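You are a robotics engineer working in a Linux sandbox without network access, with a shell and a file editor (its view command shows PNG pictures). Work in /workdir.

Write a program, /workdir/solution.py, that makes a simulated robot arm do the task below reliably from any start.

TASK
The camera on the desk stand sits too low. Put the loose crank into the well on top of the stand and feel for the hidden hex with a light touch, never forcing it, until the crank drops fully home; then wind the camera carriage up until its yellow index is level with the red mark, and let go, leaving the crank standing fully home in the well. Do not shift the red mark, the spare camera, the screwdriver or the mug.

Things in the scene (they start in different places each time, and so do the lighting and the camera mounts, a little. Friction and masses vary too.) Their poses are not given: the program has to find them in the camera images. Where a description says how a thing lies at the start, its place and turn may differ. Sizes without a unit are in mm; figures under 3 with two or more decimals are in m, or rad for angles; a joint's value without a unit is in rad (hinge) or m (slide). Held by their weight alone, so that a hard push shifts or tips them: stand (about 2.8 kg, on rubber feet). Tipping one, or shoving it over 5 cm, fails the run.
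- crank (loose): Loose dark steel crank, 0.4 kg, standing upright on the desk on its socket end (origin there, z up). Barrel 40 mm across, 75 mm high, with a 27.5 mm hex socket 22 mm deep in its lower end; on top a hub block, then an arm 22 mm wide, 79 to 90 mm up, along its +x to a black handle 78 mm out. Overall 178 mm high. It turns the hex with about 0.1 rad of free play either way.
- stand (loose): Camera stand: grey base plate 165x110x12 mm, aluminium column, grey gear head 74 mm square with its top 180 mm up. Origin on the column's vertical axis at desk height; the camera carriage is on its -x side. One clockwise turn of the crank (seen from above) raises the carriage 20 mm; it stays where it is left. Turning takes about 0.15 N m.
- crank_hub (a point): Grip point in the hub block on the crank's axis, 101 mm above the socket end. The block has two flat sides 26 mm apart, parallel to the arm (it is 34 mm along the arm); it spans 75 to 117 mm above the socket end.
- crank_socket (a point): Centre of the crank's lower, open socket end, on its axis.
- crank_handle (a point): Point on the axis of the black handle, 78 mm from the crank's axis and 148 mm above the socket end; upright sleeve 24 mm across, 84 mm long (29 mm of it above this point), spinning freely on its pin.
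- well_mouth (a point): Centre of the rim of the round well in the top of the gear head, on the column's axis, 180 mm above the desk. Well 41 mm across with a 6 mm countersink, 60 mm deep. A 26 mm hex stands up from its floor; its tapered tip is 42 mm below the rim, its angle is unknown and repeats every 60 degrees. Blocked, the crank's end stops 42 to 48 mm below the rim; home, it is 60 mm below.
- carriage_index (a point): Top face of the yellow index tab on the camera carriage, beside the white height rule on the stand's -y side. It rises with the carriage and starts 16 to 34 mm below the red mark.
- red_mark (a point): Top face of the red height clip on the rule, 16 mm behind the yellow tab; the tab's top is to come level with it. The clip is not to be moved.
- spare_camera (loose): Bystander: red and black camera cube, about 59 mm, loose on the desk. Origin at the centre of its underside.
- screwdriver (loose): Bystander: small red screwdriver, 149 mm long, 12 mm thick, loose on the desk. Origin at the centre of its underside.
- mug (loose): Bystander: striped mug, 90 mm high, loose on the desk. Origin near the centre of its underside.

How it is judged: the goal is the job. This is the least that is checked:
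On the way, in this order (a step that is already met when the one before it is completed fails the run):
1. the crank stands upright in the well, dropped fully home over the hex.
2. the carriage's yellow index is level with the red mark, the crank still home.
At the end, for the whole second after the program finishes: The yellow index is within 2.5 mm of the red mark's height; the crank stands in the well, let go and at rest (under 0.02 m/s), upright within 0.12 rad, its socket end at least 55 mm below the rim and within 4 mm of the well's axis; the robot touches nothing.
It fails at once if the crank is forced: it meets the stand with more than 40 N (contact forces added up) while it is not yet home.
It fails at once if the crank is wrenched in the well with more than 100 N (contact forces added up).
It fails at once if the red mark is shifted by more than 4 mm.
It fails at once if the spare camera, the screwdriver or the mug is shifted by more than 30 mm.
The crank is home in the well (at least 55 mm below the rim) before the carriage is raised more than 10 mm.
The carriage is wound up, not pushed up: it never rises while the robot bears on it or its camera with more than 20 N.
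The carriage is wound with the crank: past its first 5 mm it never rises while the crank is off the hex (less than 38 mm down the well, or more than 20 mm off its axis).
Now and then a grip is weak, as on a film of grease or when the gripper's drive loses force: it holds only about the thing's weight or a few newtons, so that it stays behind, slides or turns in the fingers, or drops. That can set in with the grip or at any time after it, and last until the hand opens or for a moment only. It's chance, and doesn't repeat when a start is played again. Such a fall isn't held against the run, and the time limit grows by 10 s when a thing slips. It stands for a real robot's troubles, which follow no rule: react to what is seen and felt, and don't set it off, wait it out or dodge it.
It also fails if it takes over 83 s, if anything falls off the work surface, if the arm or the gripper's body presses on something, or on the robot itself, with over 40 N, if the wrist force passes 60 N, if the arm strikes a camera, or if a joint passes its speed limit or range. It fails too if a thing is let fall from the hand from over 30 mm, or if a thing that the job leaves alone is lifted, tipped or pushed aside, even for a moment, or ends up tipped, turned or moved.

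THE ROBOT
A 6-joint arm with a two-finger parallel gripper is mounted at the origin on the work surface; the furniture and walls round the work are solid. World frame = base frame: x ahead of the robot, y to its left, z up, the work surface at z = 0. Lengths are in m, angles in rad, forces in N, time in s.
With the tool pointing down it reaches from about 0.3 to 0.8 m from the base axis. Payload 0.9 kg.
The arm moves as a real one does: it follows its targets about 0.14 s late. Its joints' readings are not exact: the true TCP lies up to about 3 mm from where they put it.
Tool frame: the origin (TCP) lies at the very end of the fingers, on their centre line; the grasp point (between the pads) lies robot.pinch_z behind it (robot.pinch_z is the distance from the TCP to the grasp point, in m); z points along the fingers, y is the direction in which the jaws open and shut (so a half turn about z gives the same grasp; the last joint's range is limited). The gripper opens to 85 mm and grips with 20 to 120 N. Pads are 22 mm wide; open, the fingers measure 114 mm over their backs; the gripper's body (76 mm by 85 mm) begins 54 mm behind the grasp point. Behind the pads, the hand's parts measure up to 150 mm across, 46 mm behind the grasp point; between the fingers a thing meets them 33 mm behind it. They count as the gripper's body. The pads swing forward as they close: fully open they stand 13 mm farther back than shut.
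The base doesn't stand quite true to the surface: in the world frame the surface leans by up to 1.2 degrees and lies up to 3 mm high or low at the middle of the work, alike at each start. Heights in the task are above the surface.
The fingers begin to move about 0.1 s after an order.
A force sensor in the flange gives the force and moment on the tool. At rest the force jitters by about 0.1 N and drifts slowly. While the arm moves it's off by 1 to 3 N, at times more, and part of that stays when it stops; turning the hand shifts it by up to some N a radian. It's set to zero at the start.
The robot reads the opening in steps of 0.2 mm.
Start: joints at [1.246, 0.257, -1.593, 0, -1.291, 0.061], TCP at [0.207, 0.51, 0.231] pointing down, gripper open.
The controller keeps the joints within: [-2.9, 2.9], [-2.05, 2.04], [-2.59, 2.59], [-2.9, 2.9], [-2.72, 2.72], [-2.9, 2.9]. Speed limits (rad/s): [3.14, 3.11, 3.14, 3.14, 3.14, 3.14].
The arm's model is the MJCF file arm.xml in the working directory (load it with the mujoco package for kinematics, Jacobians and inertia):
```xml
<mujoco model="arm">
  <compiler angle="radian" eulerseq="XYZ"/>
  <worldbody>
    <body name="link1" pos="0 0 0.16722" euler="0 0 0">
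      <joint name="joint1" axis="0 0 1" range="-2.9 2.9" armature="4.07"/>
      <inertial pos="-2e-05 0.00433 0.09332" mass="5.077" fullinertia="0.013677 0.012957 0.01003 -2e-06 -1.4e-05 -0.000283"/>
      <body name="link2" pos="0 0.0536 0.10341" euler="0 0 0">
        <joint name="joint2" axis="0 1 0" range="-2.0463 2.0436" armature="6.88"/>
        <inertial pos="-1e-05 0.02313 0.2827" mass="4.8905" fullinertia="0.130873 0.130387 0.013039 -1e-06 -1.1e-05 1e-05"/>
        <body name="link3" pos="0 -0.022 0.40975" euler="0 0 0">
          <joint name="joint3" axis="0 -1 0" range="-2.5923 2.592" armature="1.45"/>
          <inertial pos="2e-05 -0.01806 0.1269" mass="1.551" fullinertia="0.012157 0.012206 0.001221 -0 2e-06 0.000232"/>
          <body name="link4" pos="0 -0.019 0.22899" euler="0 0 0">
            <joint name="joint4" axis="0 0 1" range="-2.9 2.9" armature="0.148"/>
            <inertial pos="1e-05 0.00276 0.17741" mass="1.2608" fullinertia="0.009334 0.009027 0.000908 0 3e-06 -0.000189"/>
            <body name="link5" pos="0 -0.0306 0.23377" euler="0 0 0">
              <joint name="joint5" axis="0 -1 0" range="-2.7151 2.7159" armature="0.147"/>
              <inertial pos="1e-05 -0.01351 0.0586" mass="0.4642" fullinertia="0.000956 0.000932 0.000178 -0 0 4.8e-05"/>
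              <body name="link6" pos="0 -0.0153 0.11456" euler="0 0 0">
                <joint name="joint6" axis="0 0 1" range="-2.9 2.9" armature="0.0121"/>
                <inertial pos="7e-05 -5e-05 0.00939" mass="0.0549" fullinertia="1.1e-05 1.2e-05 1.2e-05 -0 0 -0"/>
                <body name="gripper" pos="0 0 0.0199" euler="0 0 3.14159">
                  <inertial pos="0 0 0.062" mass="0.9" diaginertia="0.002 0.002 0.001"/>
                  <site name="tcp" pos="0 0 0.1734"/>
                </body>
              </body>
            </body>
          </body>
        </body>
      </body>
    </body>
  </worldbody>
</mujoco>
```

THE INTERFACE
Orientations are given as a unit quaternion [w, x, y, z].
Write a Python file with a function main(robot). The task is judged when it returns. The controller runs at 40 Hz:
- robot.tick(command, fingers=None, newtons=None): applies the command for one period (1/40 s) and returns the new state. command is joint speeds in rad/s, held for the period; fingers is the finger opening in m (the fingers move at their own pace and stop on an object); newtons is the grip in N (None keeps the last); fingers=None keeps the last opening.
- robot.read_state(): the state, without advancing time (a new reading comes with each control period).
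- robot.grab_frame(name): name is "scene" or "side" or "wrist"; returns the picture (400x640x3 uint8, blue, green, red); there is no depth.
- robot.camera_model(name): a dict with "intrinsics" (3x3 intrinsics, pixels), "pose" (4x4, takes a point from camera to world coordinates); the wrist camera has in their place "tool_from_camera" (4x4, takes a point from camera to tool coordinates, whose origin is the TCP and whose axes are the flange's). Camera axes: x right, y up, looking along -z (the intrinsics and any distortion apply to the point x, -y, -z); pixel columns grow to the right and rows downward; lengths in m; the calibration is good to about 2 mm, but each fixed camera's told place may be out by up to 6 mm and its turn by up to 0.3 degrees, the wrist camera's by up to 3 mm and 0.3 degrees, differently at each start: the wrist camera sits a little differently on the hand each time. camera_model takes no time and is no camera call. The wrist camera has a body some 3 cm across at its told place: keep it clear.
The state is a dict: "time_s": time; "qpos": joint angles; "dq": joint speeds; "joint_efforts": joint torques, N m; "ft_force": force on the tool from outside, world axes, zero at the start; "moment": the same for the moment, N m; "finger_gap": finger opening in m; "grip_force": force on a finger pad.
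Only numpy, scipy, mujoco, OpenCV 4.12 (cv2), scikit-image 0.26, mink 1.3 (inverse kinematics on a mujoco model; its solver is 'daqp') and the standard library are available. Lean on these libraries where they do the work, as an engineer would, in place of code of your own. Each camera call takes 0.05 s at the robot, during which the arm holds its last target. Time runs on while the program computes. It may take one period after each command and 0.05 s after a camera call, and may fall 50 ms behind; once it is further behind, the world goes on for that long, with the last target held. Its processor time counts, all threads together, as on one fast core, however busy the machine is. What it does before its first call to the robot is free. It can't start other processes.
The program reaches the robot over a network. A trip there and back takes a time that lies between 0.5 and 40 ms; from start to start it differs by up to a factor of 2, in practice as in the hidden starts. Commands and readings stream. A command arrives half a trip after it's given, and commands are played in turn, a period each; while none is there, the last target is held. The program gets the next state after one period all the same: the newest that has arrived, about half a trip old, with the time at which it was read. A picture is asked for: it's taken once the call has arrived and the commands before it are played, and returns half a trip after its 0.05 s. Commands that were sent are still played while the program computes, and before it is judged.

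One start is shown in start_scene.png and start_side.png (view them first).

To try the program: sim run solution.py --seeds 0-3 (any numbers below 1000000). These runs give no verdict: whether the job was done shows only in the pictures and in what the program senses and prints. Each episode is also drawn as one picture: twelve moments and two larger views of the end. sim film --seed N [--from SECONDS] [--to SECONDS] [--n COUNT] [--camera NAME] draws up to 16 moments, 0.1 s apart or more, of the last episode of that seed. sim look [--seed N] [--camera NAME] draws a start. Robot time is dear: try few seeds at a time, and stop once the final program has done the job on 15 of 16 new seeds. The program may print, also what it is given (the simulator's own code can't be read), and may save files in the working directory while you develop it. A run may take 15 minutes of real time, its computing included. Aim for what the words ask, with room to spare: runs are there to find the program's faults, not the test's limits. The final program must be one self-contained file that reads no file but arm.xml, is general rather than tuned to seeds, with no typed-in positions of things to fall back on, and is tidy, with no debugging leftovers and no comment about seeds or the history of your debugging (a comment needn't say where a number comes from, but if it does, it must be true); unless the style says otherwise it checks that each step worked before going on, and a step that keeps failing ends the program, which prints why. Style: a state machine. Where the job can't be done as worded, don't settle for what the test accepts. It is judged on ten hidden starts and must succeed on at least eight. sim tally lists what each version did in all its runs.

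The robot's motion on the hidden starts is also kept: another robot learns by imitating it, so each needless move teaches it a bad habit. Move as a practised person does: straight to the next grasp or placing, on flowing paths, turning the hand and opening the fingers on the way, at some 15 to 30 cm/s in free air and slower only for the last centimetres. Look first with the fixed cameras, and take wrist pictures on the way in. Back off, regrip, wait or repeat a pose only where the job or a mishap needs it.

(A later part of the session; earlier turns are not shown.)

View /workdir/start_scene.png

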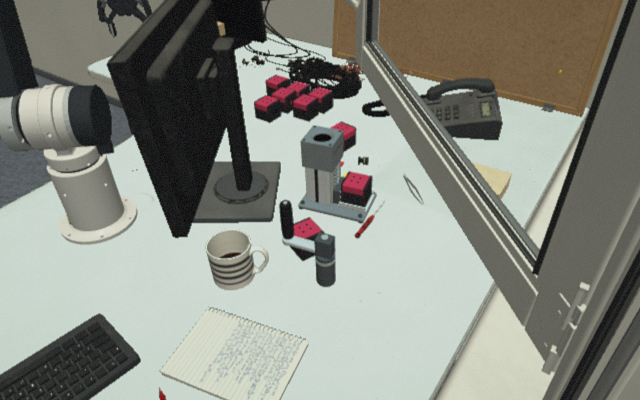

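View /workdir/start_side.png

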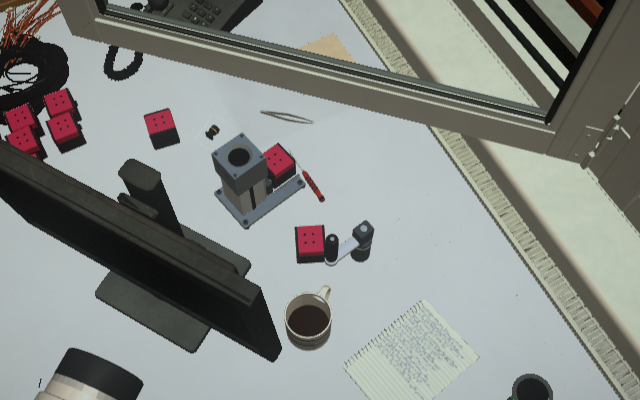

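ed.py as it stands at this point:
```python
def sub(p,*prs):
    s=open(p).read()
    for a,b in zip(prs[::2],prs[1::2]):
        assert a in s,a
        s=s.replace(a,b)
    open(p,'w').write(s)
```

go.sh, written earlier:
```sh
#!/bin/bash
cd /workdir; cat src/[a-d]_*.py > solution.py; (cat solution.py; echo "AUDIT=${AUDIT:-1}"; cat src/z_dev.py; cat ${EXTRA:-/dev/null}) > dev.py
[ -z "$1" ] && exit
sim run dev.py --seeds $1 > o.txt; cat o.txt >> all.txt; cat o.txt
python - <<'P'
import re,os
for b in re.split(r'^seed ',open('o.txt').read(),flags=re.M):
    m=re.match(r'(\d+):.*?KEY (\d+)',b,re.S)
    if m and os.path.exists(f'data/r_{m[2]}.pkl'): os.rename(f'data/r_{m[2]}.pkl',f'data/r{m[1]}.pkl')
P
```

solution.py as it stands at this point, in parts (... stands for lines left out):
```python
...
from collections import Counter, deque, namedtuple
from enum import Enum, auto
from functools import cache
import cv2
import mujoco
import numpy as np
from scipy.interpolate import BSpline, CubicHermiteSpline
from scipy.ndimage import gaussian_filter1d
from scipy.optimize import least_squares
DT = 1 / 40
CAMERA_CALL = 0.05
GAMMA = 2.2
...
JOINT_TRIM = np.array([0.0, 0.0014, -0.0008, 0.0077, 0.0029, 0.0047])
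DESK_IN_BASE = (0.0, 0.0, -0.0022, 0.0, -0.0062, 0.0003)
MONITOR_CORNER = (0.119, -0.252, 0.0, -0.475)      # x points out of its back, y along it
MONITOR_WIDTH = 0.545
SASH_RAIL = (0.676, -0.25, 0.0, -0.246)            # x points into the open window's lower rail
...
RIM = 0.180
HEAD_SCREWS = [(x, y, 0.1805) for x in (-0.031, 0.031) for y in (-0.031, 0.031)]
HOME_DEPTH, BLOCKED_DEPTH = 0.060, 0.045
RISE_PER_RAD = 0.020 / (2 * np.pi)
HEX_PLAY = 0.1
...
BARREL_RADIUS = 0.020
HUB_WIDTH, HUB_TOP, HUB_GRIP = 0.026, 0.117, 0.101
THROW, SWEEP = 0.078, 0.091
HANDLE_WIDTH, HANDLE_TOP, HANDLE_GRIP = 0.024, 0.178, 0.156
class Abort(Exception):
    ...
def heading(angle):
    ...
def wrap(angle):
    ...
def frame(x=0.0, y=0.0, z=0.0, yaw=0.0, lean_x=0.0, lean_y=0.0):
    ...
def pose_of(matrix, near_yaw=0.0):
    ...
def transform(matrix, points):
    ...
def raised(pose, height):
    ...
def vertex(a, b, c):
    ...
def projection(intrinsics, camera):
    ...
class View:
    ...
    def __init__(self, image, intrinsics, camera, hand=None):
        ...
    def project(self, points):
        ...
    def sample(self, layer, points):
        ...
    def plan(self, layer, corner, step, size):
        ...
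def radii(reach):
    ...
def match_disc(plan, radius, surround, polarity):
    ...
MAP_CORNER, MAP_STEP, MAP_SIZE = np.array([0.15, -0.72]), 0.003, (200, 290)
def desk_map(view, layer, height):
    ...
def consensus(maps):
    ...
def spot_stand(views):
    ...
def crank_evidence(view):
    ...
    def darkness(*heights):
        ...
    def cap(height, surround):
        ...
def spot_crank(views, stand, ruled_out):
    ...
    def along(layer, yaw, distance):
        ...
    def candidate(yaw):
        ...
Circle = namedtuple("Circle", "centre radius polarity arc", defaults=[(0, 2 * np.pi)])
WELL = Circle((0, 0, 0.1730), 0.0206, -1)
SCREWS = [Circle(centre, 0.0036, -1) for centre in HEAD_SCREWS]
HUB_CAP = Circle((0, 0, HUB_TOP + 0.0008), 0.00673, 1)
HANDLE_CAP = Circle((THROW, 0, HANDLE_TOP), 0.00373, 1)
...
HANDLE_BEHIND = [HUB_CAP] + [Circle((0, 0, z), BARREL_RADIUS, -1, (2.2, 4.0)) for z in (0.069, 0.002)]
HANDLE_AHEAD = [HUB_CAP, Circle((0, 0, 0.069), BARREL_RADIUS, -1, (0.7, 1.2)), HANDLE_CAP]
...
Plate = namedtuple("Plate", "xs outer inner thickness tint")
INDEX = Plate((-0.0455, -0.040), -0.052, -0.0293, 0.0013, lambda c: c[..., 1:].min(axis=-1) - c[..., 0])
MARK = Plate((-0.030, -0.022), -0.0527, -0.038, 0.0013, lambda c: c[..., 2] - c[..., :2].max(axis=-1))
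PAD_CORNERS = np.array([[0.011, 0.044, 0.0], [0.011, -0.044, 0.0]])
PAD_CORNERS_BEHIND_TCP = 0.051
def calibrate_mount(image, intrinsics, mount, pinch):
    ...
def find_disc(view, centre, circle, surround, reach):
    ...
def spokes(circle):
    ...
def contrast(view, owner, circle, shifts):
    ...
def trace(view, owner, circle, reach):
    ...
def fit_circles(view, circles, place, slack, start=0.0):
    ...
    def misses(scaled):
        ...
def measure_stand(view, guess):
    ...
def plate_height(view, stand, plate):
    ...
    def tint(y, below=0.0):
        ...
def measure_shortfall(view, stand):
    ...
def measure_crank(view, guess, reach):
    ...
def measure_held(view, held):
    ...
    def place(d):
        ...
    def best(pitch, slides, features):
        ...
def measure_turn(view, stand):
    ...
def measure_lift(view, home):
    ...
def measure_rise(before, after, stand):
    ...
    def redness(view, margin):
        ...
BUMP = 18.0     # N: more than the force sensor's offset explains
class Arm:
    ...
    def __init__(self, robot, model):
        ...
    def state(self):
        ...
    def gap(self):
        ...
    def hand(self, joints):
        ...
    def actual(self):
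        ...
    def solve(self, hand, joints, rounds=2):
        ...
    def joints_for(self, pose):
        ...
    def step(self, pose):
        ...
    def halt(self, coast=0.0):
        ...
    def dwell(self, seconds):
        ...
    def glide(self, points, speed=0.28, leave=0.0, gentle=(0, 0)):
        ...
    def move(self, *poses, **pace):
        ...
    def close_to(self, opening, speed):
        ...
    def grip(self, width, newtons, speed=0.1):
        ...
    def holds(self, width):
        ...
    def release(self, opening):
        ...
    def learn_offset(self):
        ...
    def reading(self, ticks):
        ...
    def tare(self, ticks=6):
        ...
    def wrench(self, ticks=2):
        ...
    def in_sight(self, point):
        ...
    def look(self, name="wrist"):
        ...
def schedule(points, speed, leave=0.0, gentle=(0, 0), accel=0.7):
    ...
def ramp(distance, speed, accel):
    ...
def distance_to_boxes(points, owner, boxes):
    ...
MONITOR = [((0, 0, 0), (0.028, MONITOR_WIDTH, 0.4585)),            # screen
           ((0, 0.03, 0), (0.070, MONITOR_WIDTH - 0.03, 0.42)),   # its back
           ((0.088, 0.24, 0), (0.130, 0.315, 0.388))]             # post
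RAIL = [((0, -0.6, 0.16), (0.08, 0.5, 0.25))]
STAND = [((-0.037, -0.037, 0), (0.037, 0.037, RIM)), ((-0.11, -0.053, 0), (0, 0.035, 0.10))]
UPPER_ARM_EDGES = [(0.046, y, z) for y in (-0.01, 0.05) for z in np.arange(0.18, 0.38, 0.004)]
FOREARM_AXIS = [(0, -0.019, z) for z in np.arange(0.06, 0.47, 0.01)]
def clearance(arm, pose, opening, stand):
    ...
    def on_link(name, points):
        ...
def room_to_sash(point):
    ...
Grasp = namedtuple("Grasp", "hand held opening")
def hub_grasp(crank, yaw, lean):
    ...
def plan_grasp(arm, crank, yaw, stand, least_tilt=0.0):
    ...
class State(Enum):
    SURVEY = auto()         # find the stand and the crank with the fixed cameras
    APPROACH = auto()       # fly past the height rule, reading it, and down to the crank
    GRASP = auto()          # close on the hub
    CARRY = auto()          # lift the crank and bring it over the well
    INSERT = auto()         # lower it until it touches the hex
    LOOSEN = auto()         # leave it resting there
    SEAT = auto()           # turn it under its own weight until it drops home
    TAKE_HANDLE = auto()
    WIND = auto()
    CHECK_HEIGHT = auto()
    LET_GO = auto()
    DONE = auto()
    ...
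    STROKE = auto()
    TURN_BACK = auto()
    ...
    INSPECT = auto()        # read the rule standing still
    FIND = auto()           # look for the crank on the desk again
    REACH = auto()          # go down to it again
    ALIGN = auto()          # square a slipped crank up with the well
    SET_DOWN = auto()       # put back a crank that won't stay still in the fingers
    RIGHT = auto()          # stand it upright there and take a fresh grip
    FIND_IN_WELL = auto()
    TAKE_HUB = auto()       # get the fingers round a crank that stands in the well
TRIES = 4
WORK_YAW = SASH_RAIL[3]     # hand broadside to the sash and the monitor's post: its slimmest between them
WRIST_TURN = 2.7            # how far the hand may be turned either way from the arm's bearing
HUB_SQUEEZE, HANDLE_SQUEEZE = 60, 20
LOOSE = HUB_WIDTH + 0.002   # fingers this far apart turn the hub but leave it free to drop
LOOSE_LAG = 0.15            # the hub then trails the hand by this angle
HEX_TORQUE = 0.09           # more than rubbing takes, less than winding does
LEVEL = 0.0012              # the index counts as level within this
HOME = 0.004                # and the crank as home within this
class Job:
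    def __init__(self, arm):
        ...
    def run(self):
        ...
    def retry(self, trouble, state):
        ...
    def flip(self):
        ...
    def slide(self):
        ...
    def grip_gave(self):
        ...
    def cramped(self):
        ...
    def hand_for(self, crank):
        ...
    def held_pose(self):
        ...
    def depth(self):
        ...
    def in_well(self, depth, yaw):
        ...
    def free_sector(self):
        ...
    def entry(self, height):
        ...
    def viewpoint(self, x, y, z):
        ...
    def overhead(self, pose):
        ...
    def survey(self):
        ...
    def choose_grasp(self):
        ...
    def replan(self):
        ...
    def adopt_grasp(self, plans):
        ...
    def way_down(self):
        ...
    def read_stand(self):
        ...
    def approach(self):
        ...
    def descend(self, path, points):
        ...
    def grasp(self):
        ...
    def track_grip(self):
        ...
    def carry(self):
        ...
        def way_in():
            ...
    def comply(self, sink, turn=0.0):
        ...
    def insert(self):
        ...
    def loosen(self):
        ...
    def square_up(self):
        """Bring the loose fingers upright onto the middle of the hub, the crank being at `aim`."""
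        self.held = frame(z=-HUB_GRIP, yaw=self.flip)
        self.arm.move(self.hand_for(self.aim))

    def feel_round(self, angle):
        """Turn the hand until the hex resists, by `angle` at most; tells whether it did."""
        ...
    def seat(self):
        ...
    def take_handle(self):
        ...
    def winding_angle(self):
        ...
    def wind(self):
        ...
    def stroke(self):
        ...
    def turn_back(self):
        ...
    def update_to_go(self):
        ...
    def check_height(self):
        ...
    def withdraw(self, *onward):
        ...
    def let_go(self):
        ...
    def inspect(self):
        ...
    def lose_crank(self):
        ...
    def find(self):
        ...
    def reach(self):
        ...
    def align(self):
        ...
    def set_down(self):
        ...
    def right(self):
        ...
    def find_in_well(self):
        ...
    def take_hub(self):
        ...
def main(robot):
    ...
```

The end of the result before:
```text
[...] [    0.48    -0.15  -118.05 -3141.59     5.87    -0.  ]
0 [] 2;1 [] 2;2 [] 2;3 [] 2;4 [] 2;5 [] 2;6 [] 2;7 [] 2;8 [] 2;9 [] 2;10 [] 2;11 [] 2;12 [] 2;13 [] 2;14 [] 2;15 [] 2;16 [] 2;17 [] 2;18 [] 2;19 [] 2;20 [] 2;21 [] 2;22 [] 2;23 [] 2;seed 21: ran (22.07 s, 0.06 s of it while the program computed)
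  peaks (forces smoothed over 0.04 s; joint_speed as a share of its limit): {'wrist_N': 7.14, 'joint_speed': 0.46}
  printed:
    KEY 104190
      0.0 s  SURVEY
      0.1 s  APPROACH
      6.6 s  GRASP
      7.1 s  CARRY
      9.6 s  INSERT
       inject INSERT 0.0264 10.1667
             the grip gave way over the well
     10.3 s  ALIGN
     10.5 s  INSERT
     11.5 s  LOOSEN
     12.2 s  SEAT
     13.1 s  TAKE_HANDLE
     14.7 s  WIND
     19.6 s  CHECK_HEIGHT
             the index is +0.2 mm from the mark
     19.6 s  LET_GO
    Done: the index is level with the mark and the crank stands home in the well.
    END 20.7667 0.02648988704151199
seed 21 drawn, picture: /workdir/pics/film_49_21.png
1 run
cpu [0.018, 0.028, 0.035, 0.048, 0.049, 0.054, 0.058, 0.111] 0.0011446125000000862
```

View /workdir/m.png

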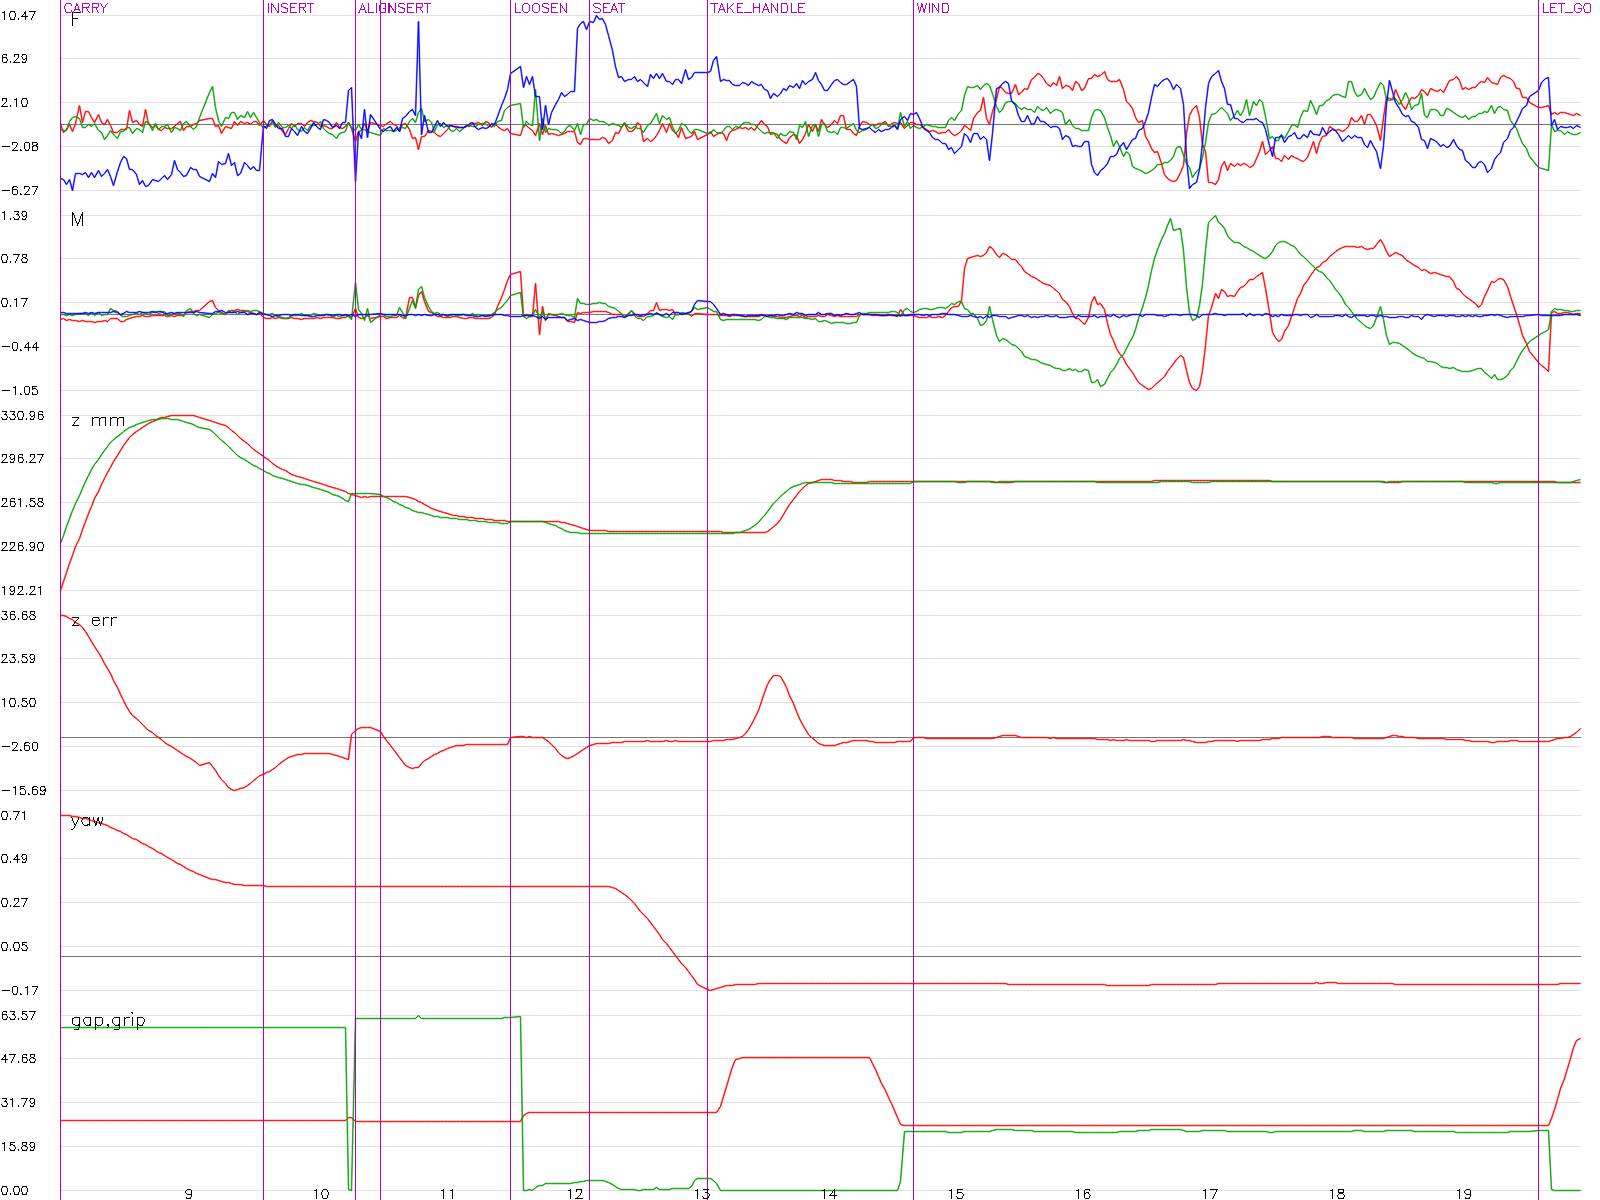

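```bash
cd /workdir && ./go.sh && md5sum solution.py && sim run solution.py --seeds 2 | tee -a final.txt
```

```text
61635e0c778a375ef56b00126dc9300f  solution.py
seed 2: ran (29.49 s)
  peaks (forces smoothed over 0.04 s; joint_speed as a share of its limit): {'wrist_N': 19.25, 'joint_speed': 0.58}
  printed:
      0.0 s  SURVEY
      0.1 s  APPROACH
      6.6 s  GRASP
      7.1 s  CARRY
     11.0 s  INSERT
     12.8 s  LOOSEN
     13.0 s  SEAT
             the crank didn't drop home
     13.9 s  SEAT
     14.6 s  STROKE
     18.0 s  TURN_BACK
     22.6 s  INSERT
     23.2 s  LOOSEN
     23.3 s  SEAT
     24.4 s  STROKE
     26.9 s  CHECK_HEIGHT
             the index is +0.2 mm from the mark
     26.9 s  LET_GO
    Done: the index is level with the mark and the crank stands home in the well.
seed 2 drawn, picture: /workdir/pics/film_50_2.png
1 run
```

```bash
cd /workdir && AUDIT=0 ./go.sh 2 | head -3; python an.py 2 17 25
```

View /workdir/m.png

```text
seed 2: ran (29.6 s, 0.06 s of it while the program computed)
  peaks (forces smoothed over 0.04 s; joint_speed as a share of its limit): {'wrist_N': 19.73, 'joint_speed': 0.58}
  printed:
cpu [0.017, 0.022, 0.035, 0.039, 0.054, 0.061, 0.064, 0.106] 0.0
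```

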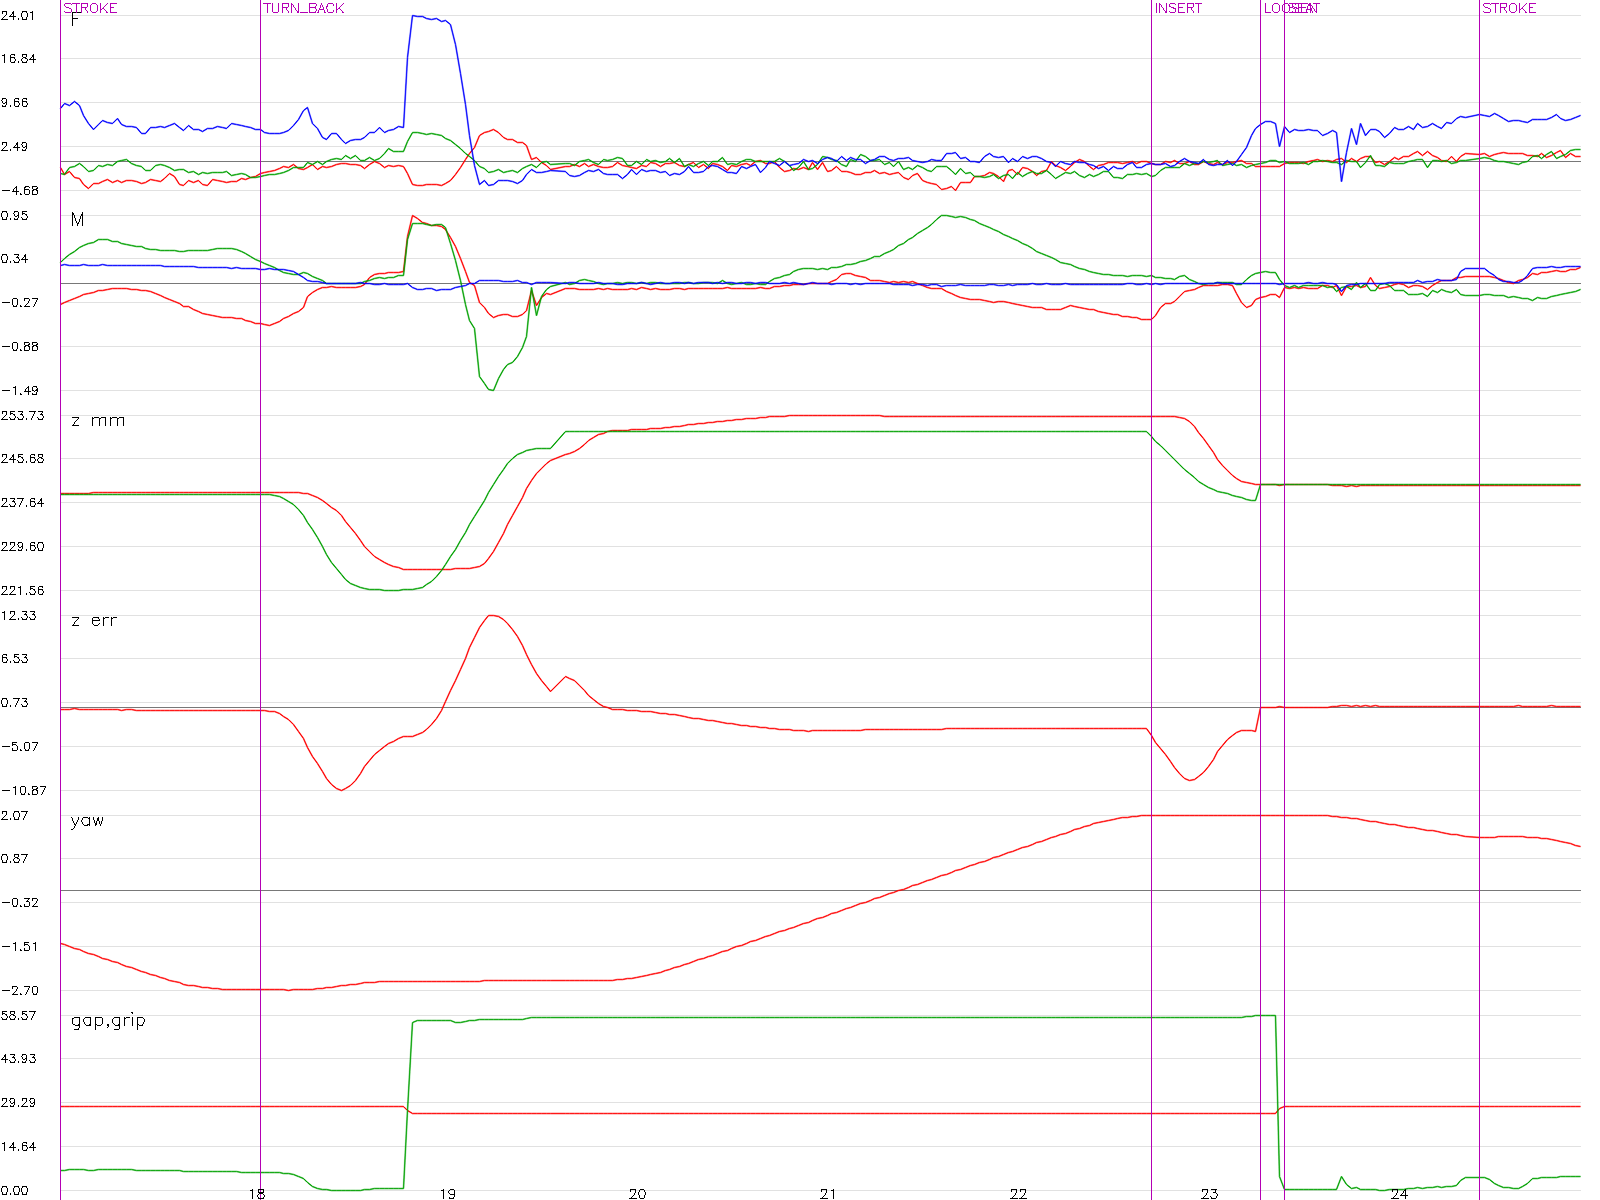

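```bash
cd /workdir && python - <<'E'
from ed import sub
sub('src/d_job.py','''        self.arm.move(self.hand_for(self.aim))

    def feel_round''','''        self.arm.move(self.hand_for(self.aim))
        self.arm.dwell(0.15)

    def feel_round''')
E
./go.sh && md5sum solution.py && : > final.txt && sim run solution.py --seeds 100-103 | tee -a final.txt
```

```text
5feda1da9e32d204a2968738b945af2c  solution.py
seed 100: ran (24.86 s)
  peaks (forces smoothed over 0.04 s; joint_speed as a share of its limit): {'wrist_N': 11.93, 'joint_speed': 0.53}
  printed:
      0.0 s  SURVEY
      0.1 s  APPROACH
             no clear reading of the rule
      4.5 s  INSPECT
      6.1 s  REACH
      9.4 s  GRASP
     10.0 s  CARRY
     12.5 s  INSERT
     14.3 s  LOOSEN
     15.1 s  SEAT
     15.4 s  TAKE_HANDLE
     17.1 s  WIND
     22.4 s  CHECK_HEIGHT
             the index is +0.3 mm from the mark
     22.4 s  LET_GO
    Done: the index is level with the mark and the crank stands home in the well.
seed 101: ran (22.17 s)
  peaks (forces smoothed over 0.04 s; joint_speed as a share of its limit): {'wrist_N': 23.96, 'joint_speed': 0.19}
  printed:
      0.0 s  SURVEY
      0.1 s  APPROACH
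      5.7 s  GRASP
      6.4 s  CARRY
             the crank slid in the fingers as it was lifted
      7.0 s  SET_DOWN
      8.3 s  RIGHT
      8.6 s  REACH
     11.0 s  GRASP
     11.7 s  CARRY
             the crank slid in the fingers as it was lifted
     12.3 s  SET_DOWN
     13.6 s  RIGHT
     13.8 s  REACH
     16.3 s  GRASP
     17.0 s  CARRY
             the crank slid in the fingers as it was lifted
     17.5 s  SET_DOWN
     18.2 s  RIGHT
     19.6 s  GRASP
     20.3 s  CARRY
    Stopped: the crank slid in the fingers as it was lifted, 4 times.
seed 102: ran (19.81 s)
  peaks (forces smoothed over 0.04 s; joint_speed as a share of its limit): {'wrist_N': 8.76, 'joint_speed': 0.35}
  printed:
      0.0 s  SURVEY
      0.1 s  APPROACH
      6.1 s  GRASP
      6.6 s  CARRY
      8.8 s  INSERT
     10.6 s  LOOSEN
     10.7 s  SEAT
     12.1 s  TAKE_HANDLE
     13.7 s  WIND
     17.3 s  CHECK_HEIGHT
             the index is +0.1 mm from the mark
     17.4 s  LET_GO
    Done: the index is level with the mark and the crank stands home in the well.
seed 103: ran (22.2 s, 0.07 s of it while the program computed)
  peaks (forces smoothed over 0.04 s; joint_speed as a share of its limit): {'wrist_N': 10.68, 'joint_speed': 0.28}
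  printed:
      0.0 s  SURVEY
      0.1 s  APPROACH
      6.4 s  GRASP
      6.9 s  CARRY
      9.2 s  INSERT
     11.4 s  LOOSEN
     11.6 s  SEAT
     12.2 s  TAKE_HANDLE
     13.8 s  WIND
     19.5 s  CHECK_HEIGHT
             the index is -0.2 mm from the mark
     19.6 s  LET_GO
    Done: the index is level with the mark and the crank stands home in the well.
seed 100 drawn, picture: /workdir/pics/film_55_100.png
seed 101 drawn, picture: /workdir/pics/film_55_101.png
seed 102 drawn, picture: /workdir/pics/film_55_102.png
seed 103 drawn, picture: /workdir/pics/film_55_103.png
4 run
```

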